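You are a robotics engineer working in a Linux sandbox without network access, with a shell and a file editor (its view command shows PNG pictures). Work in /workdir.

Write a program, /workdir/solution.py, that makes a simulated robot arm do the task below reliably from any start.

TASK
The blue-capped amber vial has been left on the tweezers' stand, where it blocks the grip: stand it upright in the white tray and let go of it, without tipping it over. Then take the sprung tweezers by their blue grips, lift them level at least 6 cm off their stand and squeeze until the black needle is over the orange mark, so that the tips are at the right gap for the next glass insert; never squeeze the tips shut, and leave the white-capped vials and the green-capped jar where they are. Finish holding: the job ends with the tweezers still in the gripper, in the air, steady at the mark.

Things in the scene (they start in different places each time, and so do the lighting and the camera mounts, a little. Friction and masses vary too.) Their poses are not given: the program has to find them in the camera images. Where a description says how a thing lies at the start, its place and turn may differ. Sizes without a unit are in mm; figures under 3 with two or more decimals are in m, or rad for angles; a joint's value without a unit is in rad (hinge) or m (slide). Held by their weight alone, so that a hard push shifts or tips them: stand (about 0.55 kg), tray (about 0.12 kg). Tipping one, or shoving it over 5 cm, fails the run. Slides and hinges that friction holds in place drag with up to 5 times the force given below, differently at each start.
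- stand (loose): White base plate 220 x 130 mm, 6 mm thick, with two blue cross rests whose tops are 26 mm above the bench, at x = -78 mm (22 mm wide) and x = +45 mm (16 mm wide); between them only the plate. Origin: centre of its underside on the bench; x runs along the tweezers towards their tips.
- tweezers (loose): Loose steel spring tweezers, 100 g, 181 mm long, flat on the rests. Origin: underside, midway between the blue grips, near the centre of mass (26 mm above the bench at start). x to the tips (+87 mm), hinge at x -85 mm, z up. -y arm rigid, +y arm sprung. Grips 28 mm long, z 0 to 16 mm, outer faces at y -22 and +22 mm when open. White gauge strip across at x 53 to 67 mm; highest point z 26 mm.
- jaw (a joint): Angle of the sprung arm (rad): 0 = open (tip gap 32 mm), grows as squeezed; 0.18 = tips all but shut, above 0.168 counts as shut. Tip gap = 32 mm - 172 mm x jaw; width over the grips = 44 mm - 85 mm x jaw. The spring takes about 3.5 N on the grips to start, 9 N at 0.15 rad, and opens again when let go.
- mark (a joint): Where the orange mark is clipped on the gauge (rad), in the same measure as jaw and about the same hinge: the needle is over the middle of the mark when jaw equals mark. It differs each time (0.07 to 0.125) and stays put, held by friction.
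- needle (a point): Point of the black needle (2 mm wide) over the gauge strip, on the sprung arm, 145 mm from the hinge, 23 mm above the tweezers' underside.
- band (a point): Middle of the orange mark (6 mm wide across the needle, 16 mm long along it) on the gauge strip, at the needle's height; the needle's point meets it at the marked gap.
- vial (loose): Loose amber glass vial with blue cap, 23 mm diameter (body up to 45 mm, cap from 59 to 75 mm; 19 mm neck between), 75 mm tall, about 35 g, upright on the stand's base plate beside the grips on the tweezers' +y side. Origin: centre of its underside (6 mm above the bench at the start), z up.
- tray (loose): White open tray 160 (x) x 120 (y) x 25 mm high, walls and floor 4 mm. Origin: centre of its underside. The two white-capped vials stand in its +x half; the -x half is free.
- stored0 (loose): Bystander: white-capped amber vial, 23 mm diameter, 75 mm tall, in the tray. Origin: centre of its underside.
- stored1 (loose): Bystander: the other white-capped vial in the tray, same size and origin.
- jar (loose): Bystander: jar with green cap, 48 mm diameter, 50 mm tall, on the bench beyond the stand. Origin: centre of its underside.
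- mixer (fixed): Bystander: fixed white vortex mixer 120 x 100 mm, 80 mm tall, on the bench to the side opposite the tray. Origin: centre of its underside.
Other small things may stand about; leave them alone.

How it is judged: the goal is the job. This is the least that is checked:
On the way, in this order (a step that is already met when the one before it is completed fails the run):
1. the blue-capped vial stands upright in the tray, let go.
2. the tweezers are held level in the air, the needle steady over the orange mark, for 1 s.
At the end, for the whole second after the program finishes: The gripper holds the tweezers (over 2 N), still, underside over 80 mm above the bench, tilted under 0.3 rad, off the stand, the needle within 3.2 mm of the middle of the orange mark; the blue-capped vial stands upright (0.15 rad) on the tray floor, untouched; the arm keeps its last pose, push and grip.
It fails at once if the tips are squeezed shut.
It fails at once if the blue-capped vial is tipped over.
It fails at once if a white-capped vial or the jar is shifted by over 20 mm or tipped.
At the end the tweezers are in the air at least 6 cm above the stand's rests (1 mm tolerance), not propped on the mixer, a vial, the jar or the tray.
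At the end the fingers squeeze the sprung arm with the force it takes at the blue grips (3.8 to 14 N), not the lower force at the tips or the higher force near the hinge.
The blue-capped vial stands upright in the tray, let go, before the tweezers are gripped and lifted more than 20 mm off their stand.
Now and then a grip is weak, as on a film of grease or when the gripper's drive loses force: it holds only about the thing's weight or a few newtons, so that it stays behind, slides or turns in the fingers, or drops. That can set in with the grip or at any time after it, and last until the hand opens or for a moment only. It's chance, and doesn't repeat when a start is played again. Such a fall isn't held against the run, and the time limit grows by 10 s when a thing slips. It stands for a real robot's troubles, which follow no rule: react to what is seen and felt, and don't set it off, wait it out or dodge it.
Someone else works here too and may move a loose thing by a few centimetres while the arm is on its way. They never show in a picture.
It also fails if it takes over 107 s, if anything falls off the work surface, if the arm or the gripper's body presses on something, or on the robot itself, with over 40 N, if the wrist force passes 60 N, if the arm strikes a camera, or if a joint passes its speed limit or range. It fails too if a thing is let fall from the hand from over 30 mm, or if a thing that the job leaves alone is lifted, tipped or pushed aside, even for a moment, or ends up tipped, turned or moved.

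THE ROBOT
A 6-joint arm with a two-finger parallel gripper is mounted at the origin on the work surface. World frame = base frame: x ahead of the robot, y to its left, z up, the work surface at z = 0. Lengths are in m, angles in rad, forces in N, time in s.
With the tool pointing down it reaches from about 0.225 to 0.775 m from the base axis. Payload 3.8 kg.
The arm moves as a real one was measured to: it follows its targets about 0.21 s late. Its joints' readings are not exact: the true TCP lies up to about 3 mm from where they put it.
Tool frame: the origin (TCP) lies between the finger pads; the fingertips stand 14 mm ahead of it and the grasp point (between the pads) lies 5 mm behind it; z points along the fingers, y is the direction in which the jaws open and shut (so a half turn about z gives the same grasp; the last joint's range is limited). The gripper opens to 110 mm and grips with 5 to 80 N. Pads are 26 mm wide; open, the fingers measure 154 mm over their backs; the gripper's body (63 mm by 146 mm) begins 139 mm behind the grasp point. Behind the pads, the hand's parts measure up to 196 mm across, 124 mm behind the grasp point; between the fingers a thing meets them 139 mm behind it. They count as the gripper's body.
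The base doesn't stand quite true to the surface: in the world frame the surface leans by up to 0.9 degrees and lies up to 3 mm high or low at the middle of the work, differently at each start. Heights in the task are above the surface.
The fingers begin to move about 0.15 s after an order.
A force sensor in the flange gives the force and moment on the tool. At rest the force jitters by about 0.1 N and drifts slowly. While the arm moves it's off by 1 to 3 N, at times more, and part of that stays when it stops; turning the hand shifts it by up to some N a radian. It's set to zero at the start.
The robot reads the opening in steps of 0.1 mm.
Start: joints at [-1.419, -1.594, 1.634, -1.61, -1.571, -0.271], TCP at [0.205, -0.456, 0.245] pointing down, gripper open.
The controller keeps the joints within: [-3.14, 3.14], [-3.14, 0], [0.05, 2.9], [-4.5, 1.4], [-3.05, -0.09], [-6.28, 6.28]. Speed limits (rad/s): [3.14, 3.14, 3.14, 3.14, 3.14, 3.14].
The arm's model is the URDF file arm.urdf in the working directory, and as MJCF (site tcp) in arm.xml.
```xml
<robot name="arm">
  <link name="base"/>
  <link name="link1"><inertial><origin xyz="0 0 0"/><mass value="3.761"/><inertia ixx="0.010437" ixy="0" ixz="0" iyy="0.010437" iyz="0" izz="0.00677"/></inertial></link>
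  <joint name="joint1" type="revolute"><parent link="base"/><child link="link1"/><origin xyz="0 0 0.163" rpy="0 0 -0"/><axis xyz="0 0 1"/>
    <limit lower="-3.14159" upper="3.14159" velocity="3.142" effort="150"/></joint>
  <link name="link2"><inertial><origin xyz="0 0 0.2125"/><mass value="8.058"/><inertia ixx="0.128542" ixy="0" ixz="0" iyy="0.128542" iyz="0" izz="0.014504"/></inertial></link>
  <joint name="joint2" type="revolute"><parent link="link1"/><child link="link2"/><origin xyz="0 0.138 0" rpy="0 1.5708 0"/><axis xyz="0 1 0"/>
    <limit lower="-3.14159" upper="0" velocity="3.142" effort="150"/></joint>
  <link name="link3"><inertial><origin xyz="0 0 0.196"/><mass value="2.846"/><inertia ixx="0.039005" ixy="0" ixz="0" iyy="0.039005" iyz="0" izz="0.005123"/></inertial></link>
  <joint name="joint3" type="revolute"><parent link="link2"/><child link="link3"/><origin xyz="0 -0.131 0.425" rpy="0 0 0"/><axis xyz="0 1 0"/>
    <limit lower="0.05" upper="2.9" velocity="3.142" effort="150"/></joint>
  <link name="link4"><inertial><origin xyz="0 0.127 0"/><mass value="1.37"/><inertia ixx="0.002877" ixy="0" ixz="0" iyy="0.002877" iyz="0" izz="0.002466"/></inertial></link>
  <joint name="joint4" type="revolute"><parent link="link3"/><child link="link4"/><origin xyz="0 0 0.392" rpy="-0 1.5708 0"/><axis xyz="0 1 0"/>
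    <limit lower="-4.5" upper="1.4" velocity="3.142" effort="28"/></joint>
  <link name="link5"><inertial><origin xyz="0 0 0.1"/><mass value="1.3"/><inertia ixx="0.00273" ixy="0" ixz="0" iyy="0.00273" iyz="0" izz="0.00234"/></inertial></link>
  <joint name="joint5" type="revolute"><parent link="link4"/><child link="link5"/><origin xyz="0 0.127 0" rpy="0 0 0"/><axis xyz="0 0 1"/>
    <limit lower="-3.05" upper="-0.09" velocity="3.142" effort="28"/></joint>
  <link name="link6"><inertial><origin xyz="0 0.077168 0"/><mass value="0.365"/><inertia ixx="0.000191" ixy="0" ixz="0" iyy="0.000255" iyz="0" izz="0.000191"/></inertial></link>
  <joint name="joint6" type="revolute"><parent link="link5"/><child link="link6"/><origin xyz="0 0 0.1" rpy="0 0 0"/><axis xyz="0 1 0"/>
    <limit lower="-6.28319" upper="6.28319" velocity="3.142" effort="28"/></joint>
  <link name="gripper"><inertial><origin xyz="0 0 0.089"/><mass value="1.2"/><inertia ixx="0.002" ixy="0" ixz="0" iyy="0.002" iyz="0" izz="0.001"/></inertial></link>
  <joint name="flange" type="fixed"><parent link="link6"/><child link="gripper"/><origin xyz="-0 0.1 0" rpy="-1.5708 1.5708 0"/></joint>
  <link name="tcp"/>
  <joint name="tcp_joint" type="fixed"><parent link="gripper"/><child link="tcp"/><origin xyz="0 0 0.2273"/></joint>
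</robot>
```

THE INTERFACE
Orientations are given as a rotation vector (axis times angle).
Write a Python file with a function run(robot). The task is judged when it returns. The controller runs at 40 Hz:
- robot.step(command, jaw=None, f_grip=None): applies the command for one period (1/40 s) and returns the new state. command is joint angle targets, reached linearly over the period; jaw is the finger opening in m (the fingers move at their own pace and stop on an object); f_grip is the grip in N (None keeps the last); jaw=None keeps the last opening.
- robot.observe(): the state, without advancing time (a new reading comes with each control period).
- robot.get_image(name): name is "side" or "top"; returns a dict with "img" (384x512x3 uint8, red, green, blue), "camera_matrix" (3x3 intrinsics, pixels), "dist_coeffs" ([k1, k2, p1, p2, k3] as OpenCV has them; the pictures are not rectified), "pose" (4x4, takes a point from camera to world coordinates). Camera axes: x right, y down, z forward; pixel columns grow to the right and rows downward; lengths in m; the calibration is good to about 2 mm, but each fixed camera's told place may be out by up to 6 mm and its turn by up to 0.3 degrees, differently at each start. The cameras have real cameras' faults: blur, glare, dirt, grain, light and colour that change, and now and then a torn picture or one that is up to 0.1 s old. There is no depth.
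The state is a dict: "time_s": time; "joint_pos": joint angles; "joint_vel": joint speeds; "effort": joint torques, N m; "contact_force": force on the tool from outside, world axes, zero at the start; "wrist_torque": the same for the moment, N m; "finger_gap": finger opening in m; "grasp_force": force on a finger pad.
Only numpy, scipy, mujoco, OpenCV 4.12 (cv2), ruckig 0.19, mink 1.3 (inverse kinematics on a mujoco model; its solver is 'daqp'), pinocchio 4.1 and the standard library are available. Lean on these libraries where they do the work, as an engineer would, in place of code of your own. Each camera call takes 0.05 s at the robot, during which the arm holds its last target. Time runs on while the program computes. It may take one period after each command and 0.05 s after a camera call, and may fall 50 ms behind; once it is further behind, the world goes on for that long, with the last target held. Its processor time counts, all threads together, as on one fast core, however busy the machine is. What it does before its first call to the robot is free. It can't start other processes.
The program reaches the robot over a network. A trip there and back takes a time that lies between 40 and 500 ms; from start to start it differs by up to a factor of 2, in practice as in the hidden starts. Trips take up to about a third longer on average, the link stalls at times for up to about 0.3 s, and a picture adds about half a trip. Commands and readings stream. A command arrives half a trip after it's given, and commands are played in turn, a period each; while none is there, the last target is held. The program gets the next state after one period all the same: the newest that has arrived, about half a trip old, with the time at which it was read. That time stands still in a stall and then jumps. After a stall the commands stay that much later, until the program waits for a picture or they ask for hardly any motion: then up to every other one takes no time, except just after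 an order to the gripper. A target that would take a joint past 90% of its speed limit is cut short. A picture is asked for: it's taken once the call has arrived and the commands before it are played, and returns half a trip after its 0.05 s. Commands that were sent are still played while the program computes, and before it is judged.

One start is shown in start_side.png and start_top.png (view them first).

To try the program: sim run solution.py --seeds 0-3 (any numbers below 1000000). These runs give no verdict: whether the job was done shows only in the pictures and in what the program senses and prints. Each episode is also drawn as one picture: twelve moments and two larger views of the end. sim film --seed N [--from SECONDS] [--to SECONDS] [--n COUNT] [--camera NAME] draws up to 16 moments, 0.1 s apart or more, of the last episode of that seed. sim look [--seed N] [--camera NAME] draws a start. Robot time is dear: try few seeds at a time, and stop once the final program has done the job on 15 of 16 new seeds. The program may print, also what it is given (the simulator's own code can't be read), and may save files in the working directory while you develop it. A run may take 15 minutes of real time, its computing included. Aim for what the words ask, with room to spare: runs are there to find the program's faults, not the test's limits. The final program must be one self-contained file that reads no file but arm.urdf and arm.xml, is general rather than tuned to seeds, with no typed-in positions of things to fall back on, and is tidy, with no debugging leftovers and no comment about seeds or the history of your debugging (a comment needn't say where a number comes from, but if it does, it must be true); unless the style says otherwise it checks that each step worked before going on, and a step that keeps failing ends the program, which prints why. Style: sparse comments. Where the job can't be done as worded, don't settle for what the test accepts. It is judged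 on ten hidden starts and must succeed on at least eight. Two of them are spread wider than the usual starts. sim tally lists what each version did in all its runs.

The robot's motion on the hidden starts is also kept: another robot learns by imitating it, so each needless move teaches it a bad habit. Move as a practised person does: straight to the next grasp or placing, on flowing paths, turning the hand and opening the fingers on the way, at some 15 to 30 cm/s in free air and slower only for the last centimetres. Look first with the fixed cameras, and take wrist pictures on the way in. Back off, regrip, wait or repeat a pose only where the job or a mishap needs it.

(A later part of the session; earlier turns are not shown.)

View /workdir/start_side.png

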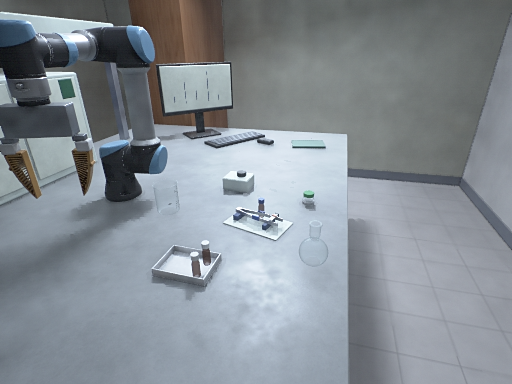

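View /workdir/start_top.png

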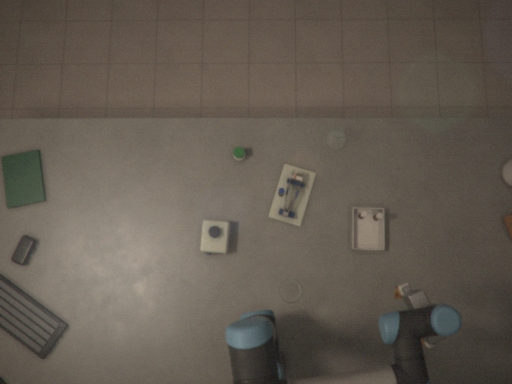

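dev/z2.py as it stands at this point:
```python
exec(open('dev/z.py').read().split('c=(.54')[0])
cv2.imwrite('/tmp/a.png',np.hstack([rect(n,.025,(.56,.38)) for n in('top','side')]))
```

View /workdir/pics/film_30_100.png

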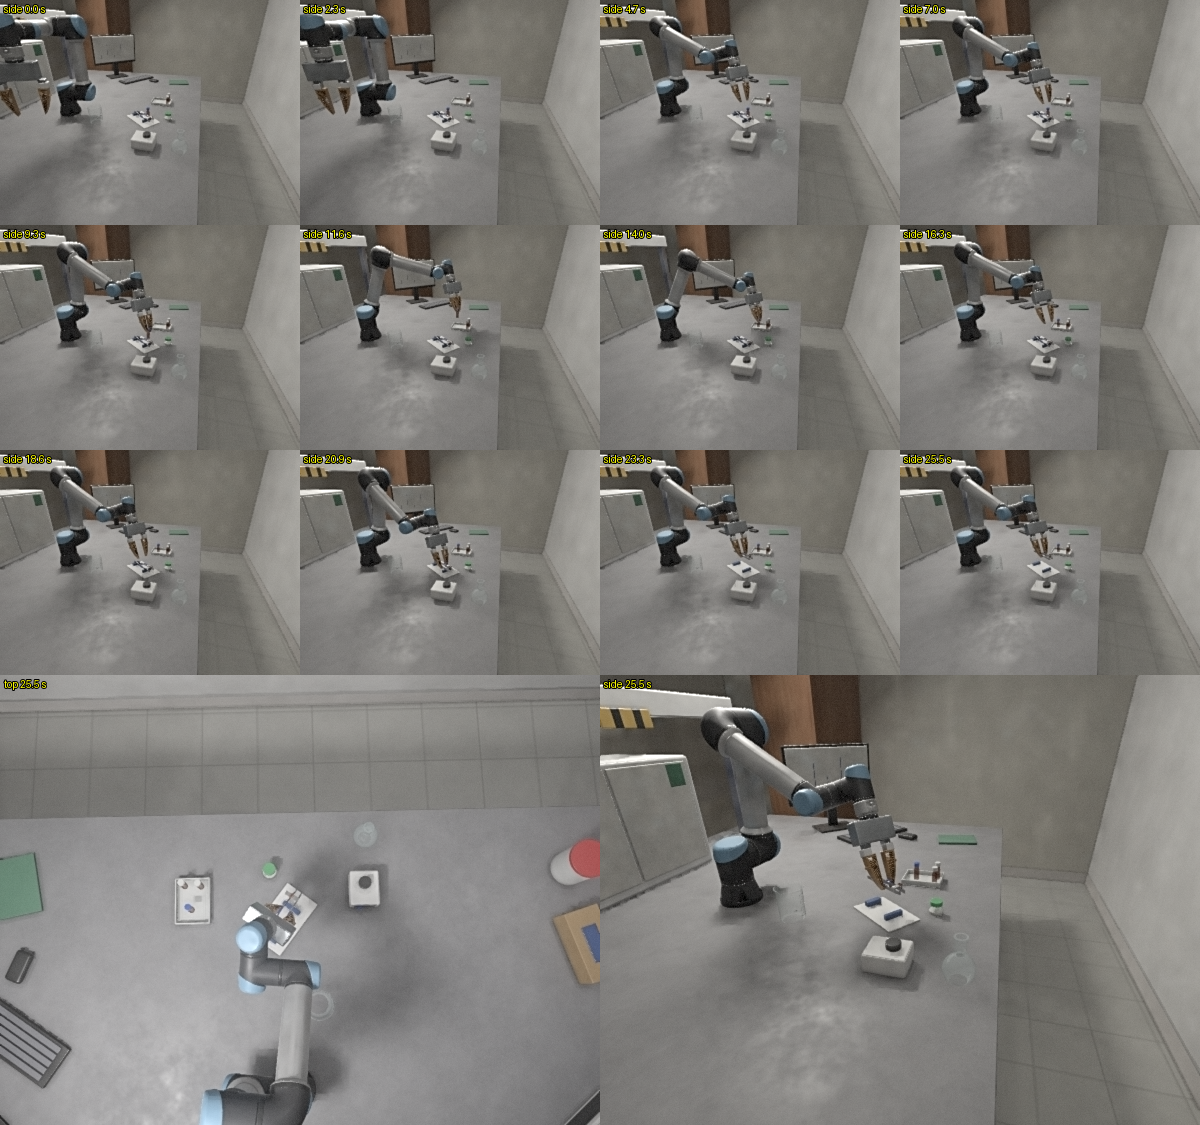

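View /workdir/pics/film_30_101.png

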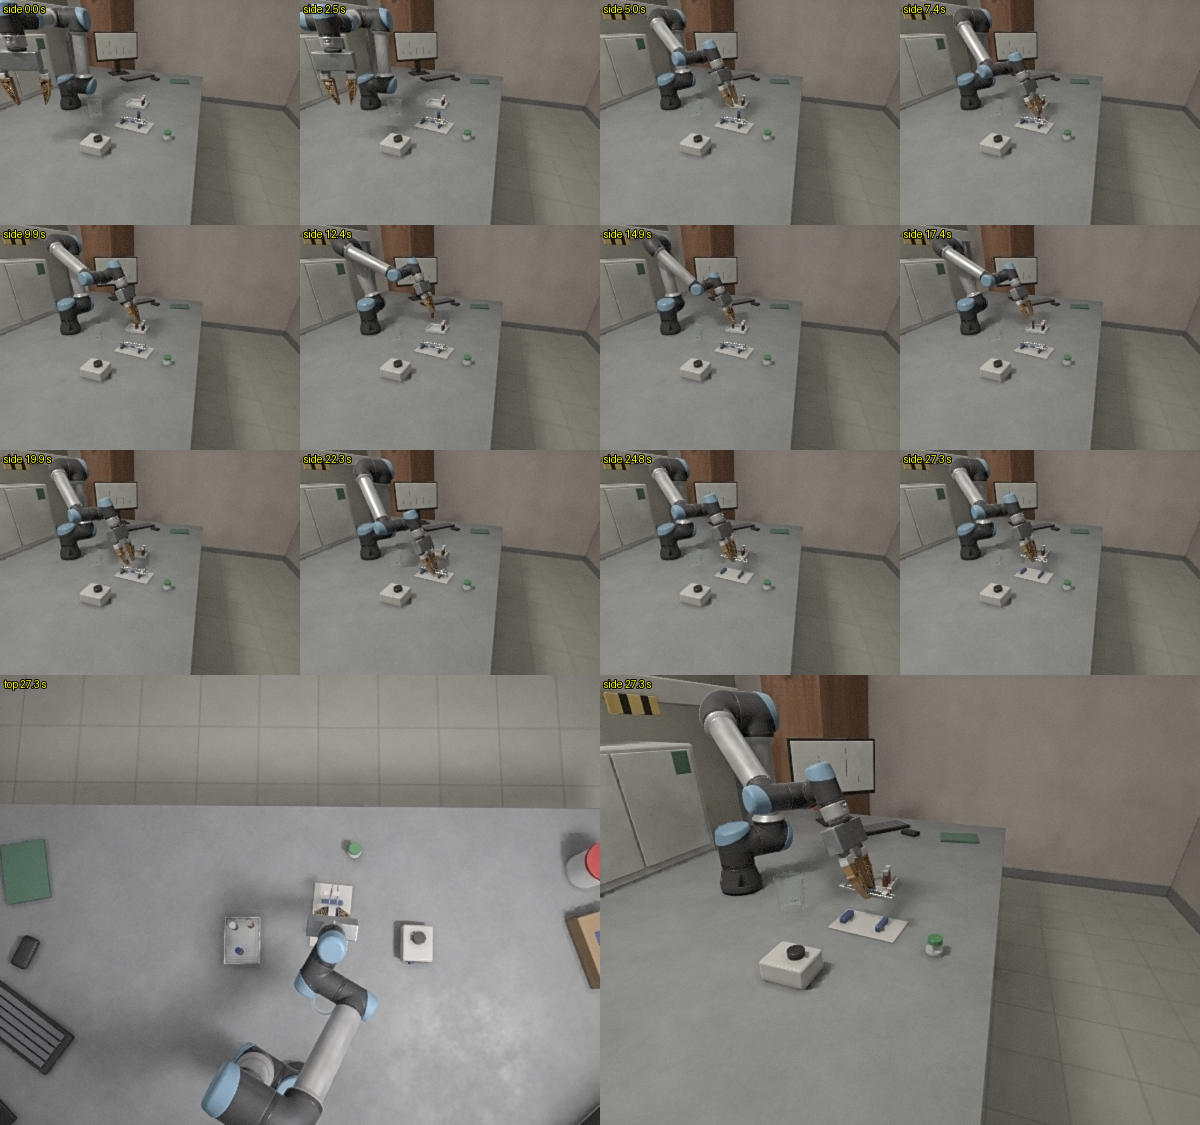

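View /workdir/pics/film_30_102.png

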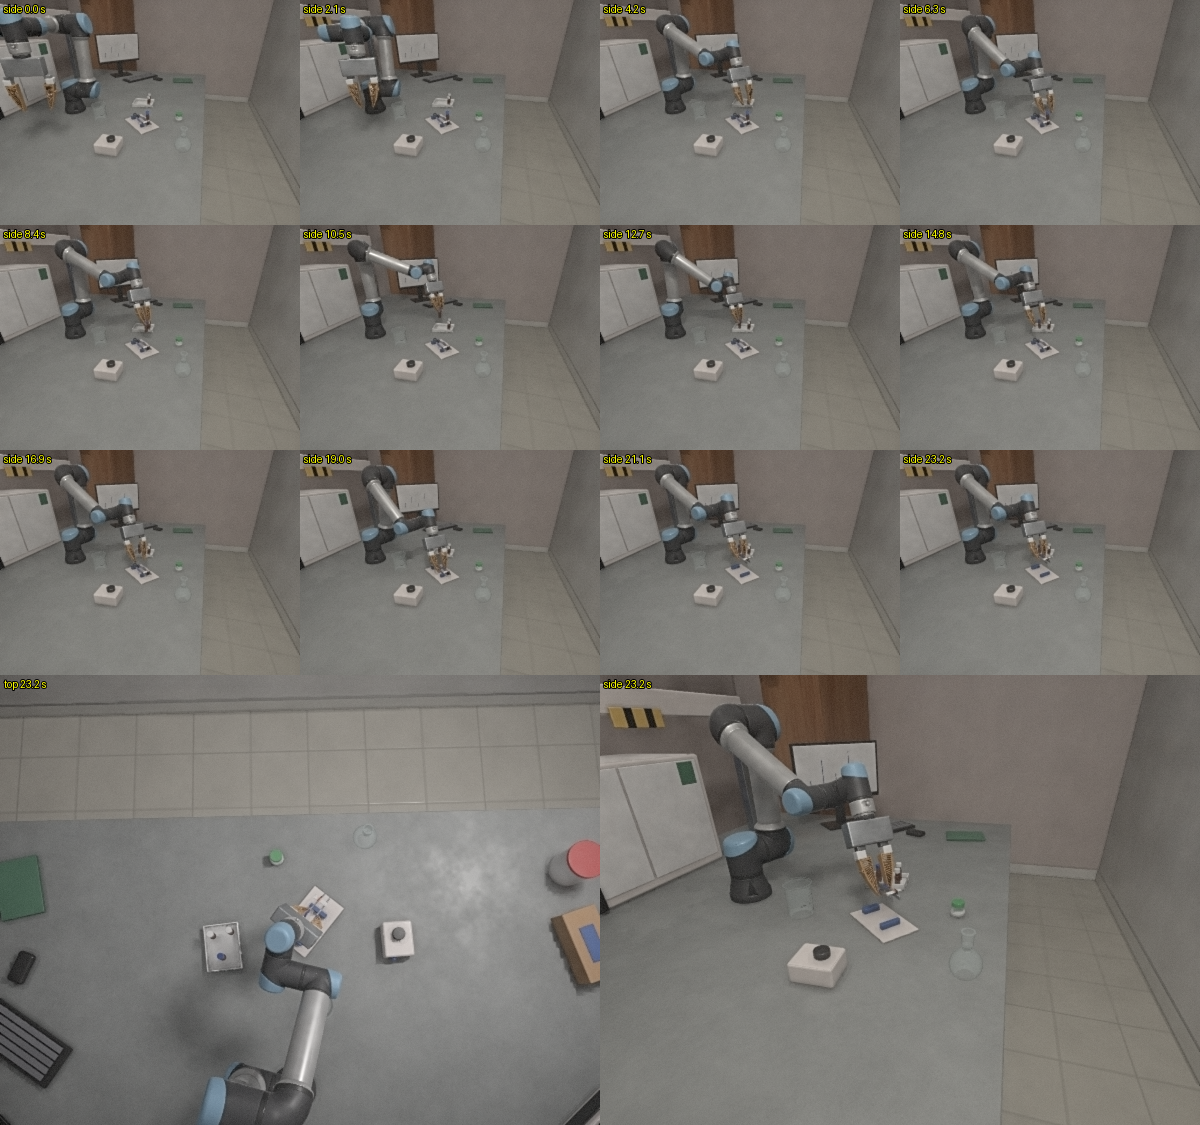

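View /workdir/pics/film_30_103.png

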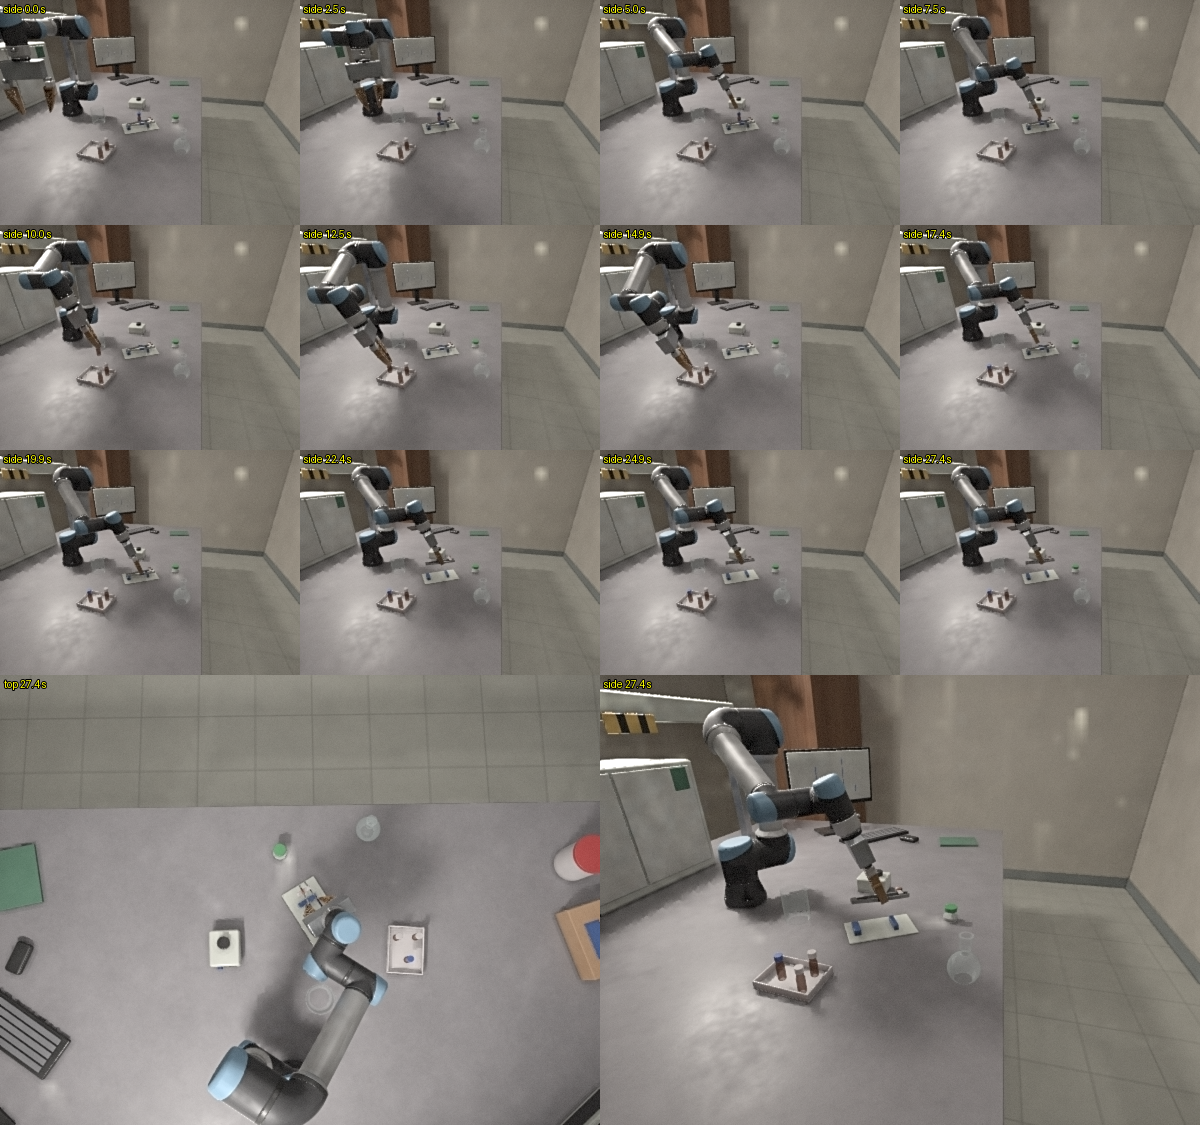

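```bash
cd /workdir && sim run solution.py --seeds 104-109
```

```text
seed 104: ran (25.14 s, 0.84 s of it while the program computed)
  peaks (forces smoothed over 0.04 s; joint_speed as a share of its limit): {'wrist_N': 11.76, 'joint_speed': 0.22}
  printed:
    Holding the tweezers 112 mm above the bench, pitched +0.00 rad, with 6.4 N; the needle is +0.9 mm from the mark at 0.081 rad.
seed 105: ran (23.96 s, 0.78 s of it while the program computed)
  peaks (forces smoothed over 0.04 s; joint_speed as a share of its limit): {'wrist_N': 11.59, 'joint_speed': 0.25}
  printed:
    Holding the tweezers 111 mm above the bench, pitched +0.00 rad, with 6.6 N; the needle is -0.7 mm from the mark at 0.084 rad.
seed 106: ran (23.85 s, 0.71 s of it while the program computed)
  peaks (forces smoothed over 0.04 s; joint_speed as a share of its limit): {'wrist_N': 11.07, 'joint_speed': 0.23}
  printed:
    Holding the tweezers 110 mm above the bench, pitched -0.01 rad, with 6.5 N; the needle is +0.4 mm from the mark at 0.085 rad.
seed 107: ran (24.22 s, 0.81 s of it while the program computed)
  peaks (forces smoothed over 0.04 s; joint_speed as a share of its limit): {'wrist_N': 1.66, 'joint_speed': 0.25}
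  printed:
    Holding the tweezers 110 mm above the bench, pitched -0.01 rad, with 6.0 N; the needle is +0.1 mm from the mark at 0.070 rad.
seed 108: ran (24.88 s, 0.72 s of it while the program computed)
  peaks (forces smoothed over 0.04 s; joint_speed as a share of its limit): {'wrist_N': 13.51, 'joint_speed': 0.25}
  printed:
    Holding the tweezers 111 mm above the bench, pitched -0.01 rad, with 6.1 N; the needle is -0.2 mm from the mark at 0.074 rad.
seed 109: ran (25.97 s, 0.66 s of it while the program computed)
  peaks (forces smoothed over 0.04 s; joint_speed as a share of its limit): {'wrist_N': 12.71, 'joint_speed': 0.22}
  printed:
    Holding the tweezers 109 mm above the bench, pitched -0.05 rad, with 6.9 N; the needle is +1.1 mm from the mark at 0.095 rad.
seed 104 drawn, picture: /workdir/pics/film_36_104.png
seed 105 drawn, picture: /workdir/pics/film_36_105.png
seed 106 drawn, picture: /workdir/pics/film_36_106.png
seed 107 drawn, picture: /workdir/pics/film_36_107.png
seed 108 drawn, picture: /workdir/pics/film_36_108.png
seed 109 drawn, picture: /workdir/pics/film_36_109.png
6 run
```

```bash
cd /workdir && cat > dev/ends.py <<'E'
import sys, glob, cv2, numpy as np
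rows=[]
for s in sys.argv[1:]:
    f=sorted(glob.glob(f'pics/film_*_{s}.png'))[-1]
    im=cv2.imread(f)
    a=cv2.resize(im[800:1030,150:470],None,fx=1.6,fy=1.6,interpolation=cv2.INTER_CUBIC)
    b=cv2.resize(im[800:1030,720:1040],None,fx=1.6,fy=1.6,interpolation=cv2.INTER_CUBIC)
    r=np.hstack([a,b]); cv2.putText(r,s,(5,25),0,.8,(0,255,255),2); rows.append(r)
h=len(rows)//2
cv2.imwrite('/tmp/a.png',np.hstack([np.vstack(rows[:h]),np.vstack(rows[h:])]))
E
python3 dev/ends.py 104 105 106 107 108 109
```

View /tmp/a.png

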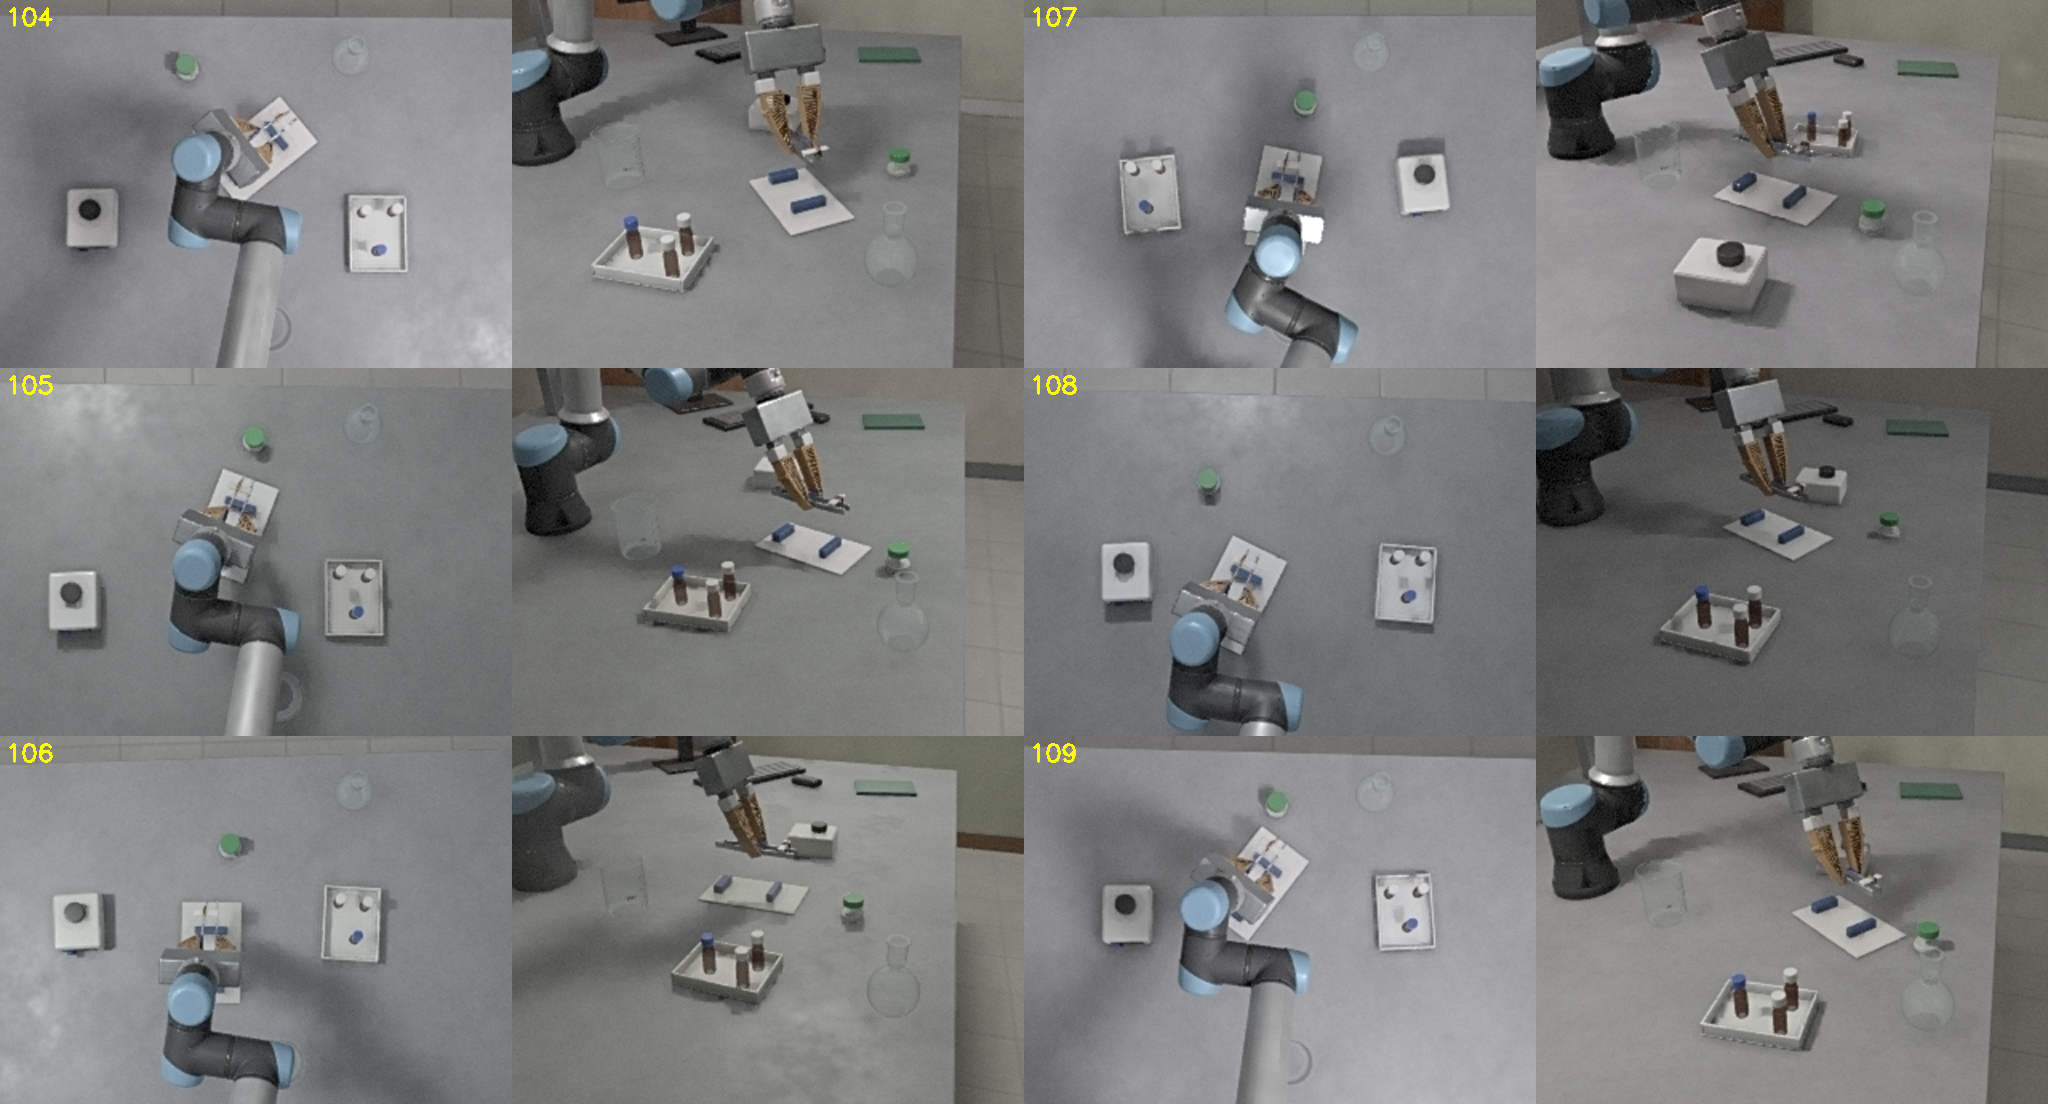

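```bash
cd /workdir && sim run solution.py --seeds 110-115 && python3 dev/ends.py 110 111 112 113 114 115; sim tally | tail -3
```

View /tmp/a.png

```text
seed 110: ran (23.86 s, 0.74 s of it while the program computed)
  peaks (forces smoothed over 0.04 s; joint_speed as a share of its limit): {'wrist_N': 5.19, 'joint_speed': 0.28}
  printed:
    Holding the tweezers 111 mm above the bench, pitched -0.02 rad, with 7.2 N; the needle is -0.8 mm from the mark at 0.108 rad.
seed 111: ran (22.07 s, 0.62 s of it while the program computed)
  peaks (forces smoothed over 0.04 s; joint_speed as a share of its limit): {'wrist_N': 17.69, 'joint_speed': 0.18}
  printed:
    Holding the tweezers 111 mm above the bench, pitched -0.01 rad, with 6.3 N; the needle is -0.1 mm from the mark at 0.082 rad.
seed 112: ran (22.94 s, 0.79 s of it while the program computed)
  peaks (forces smoothed over 0.04 s; joint_speed as a share of its limit): {'wrist_N': 10.44, 'joint_speed': 0.21}
  printed:
    Holding the tweezers 111 mm above the bench, pitched -0.01 rad, with 6.0 N; the needle is +0.5 mm from the mark at 0.070 rad.
seed 113: ran (24.72 s, 0.69 s of it while the program computed)
  peaks (forces smoothed over 0.04 s; joint_speed as a share of its limit): {'wrist_N': 13.58, 'joint_speed': 0.24}
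  printed:
    Holding the tweezers 112 mm above the bench, pitched -0.02 rad, with 7.0 N; the needle is -0.0 mm from the mark at 0.100 rad.
seed 114: ran (30.7 s, 0.81 s of it while the program computed)
  peaks (forces smoothed over 0.04 s; joint_speed as a share of its limit): {'wrist_N': 18.09, 'joint_speed': 0.27}
  printed:
    Holding the tweezers 110 mm above the bench, pitched -0.01 rad, with 6.3 N; the needle is +0.3 mm from the mark at 0.093 rad.
seed 115: ran (22.93 s, 0.76 s of it while the program computed)
  peaks (forces smoothed over 0.04 s; joint_speed as a share of its limit): {'wrist_N': 9.23, 'joint_speed': 0.26}
  printed:
    Holding the tweezers 112 mm above the bench, pitched -0.00 rad, with 7.1 N; the needle is -0.3 mm from the mark at 0.104 rad.
seed 110 drawn, picture: /workdir/pics/film_42_110.png
seed 111 drawn, picture: /workdir/pics/film_42_111.png
seed 112 drawn, picture: /workdir/pics/film_42_112.png
seed 113 drawn, picture: /workdir/pics/film_42_113.png
seed 114 drawn, picture: /workdir/pics/film_42_114.png
seed 115 drawn, picture: /workdir/pics/film_42_115.png
6 run
version 8, dev/try.py: 1 runs, on seeds 17; peak wrist force 9 N, highest fall 0 mm, largest shift of a thing to be left alone 0 mm
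version 9, dev/try.py: 2 runs, on seeds 20-21; peak wrist force 8 N, highest fall 63 mm, largest shift of a thing to be left alone 0 mm
version 10, solution.py as it stands: 16 runs, on seeds 100-115; peak wrist force 18 N, highest fall 0 mm, largest shift of a thing to be left alone 0 mm
```

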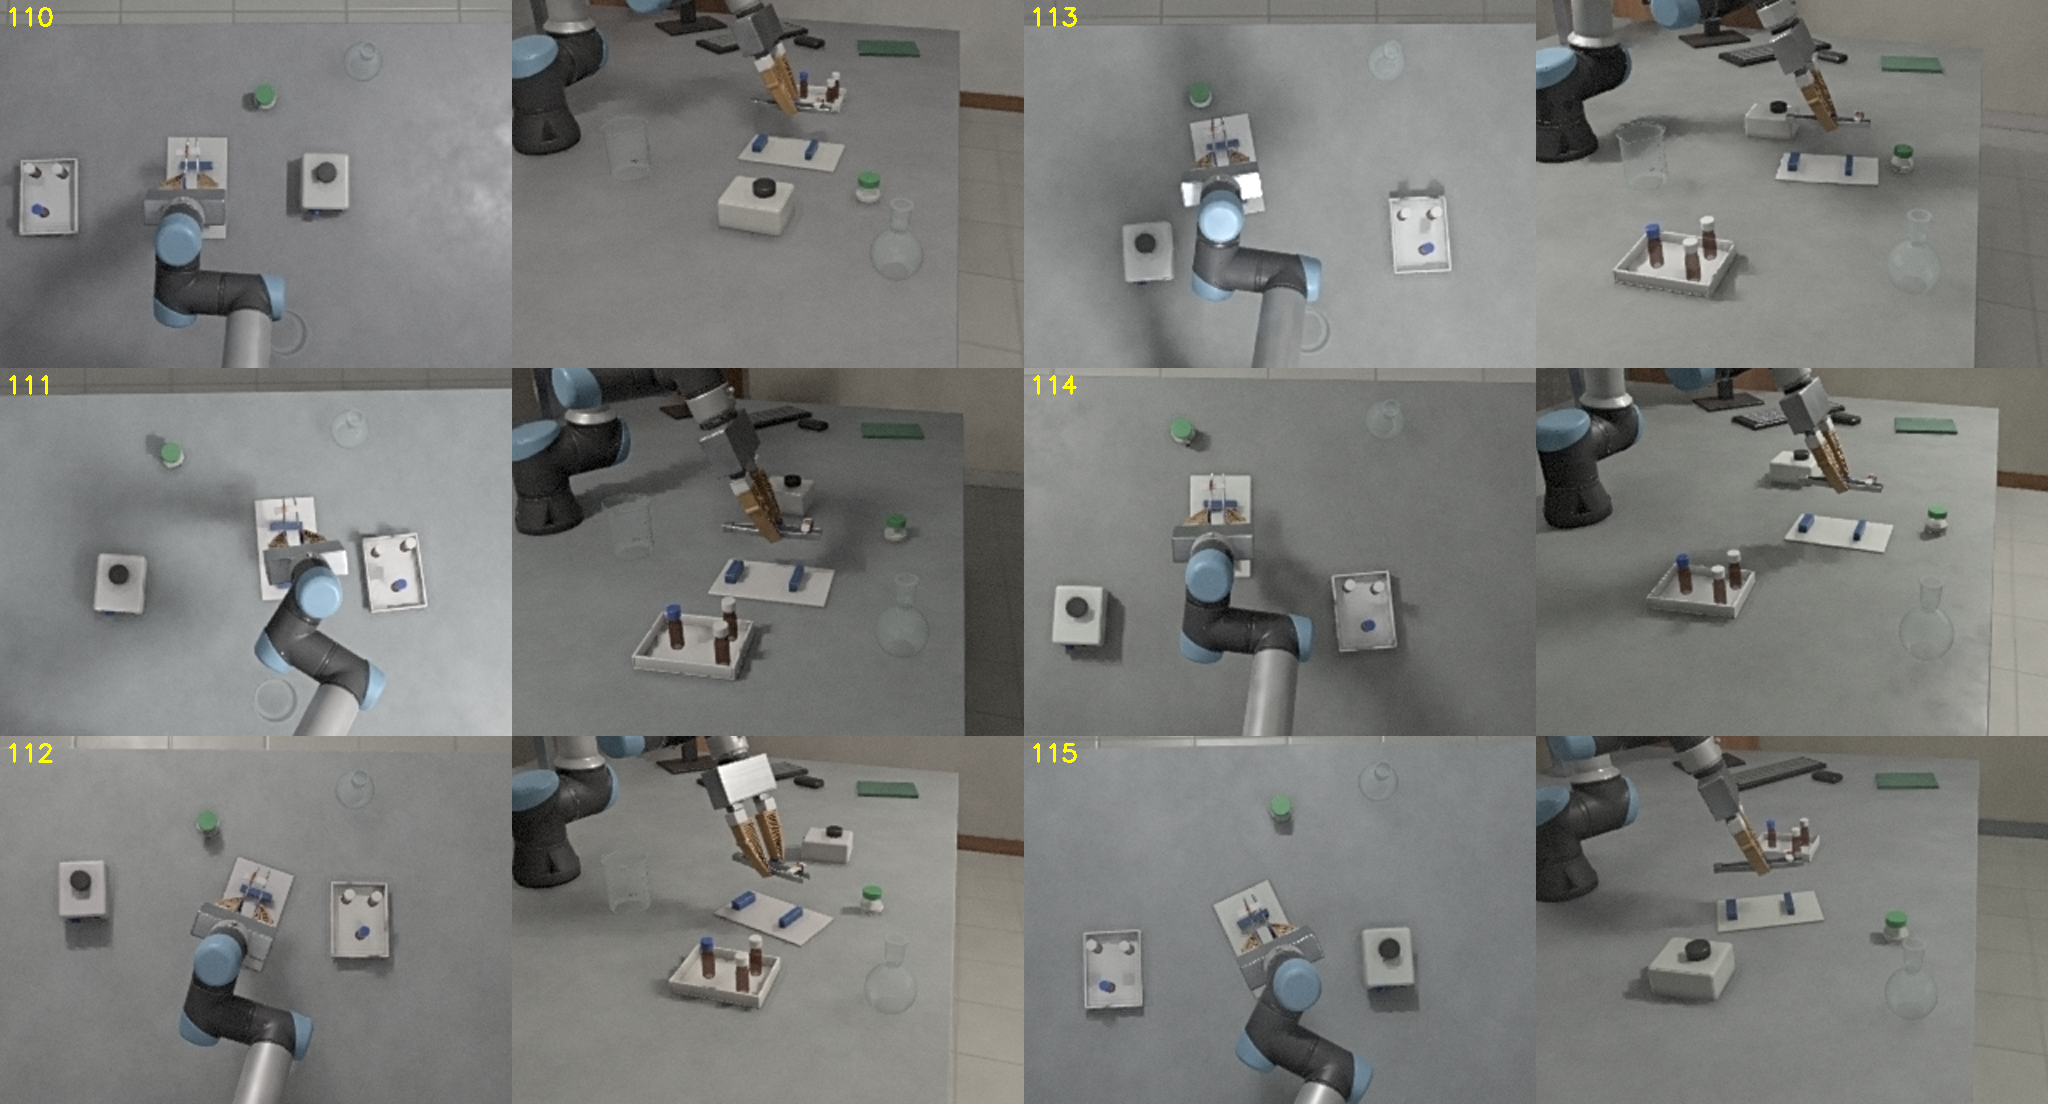

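View /workdir/pics/film_42_114.png

```bash
cd /workdir && python3 - <<'E'
import ast,re
src=open('solution.py').read(); t=ast.parse(src)
names=set()
for n in ast.walk(t):
    if isinstance(n,(ast.FunctionDef,ast.ClassDef)): names.add(n.name)
for n in t.body:
    if isinstance(n,ast.Assign):
        names|={x.id for tg in n.targets for x in ast.walk(tg) if isinstance(x,ast.Name)}
print('unused:',[n for n in names if len(re.findall(r'\b'+n+r'\b',src))<2])
print('lines',src.count('\n'),'max',max(map(len,src.splitlines())))
print([l for l in src.splitlines() if re.search(r'seed|open\(|np\.save|imwrite|TODO',l)])
E
ls -a
```

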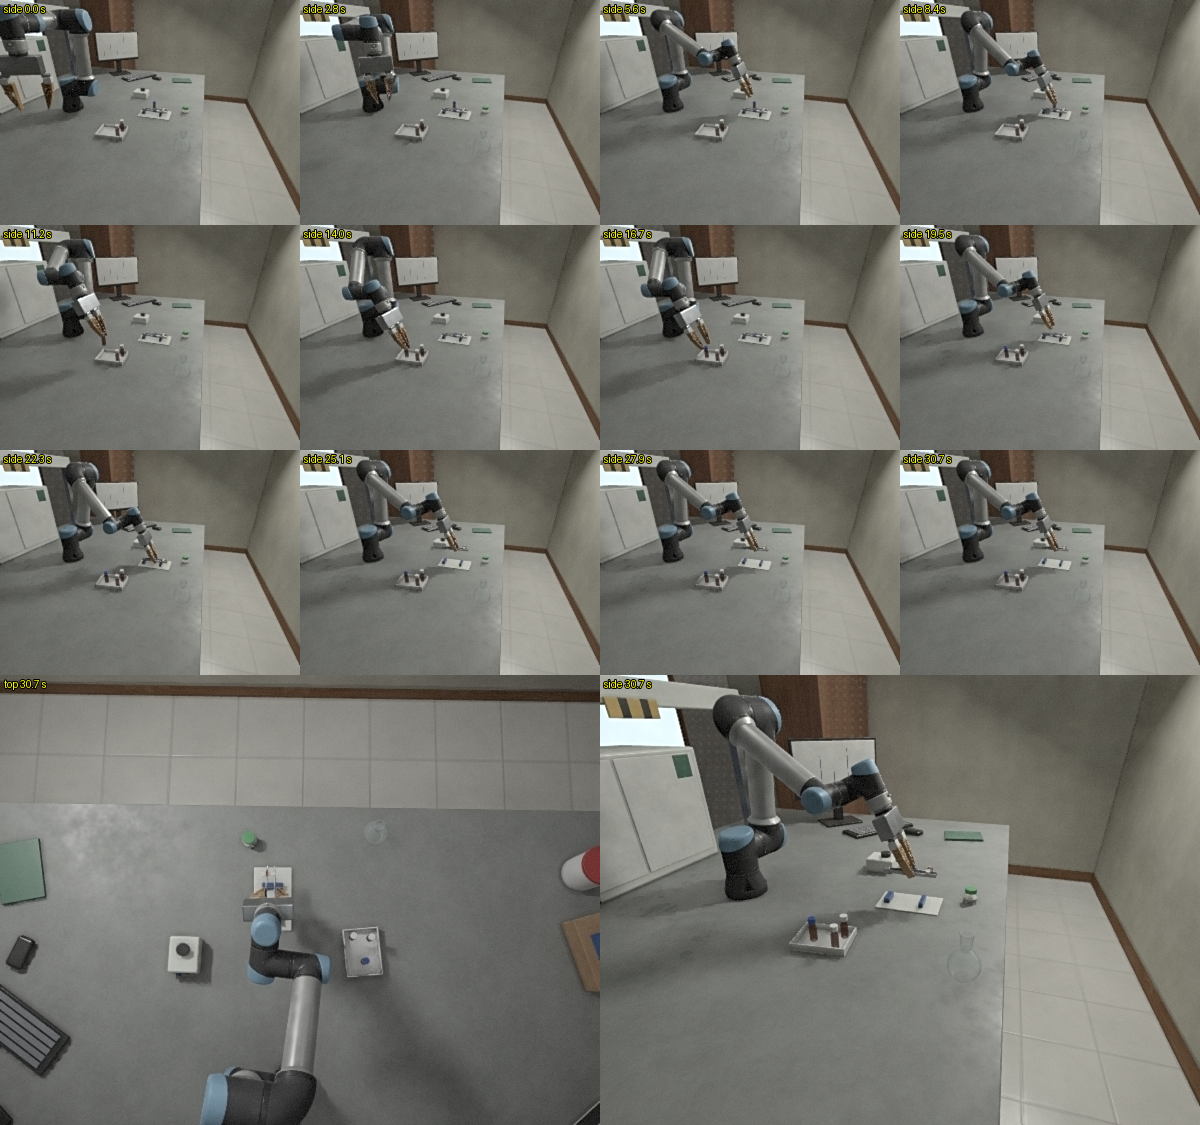

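```text
unused: []
lines 893 max 120
[]
.
..
arm.urdf
arm.xml
data
dev
lk
pics
solution.py
start_side.png
start_top.png
```

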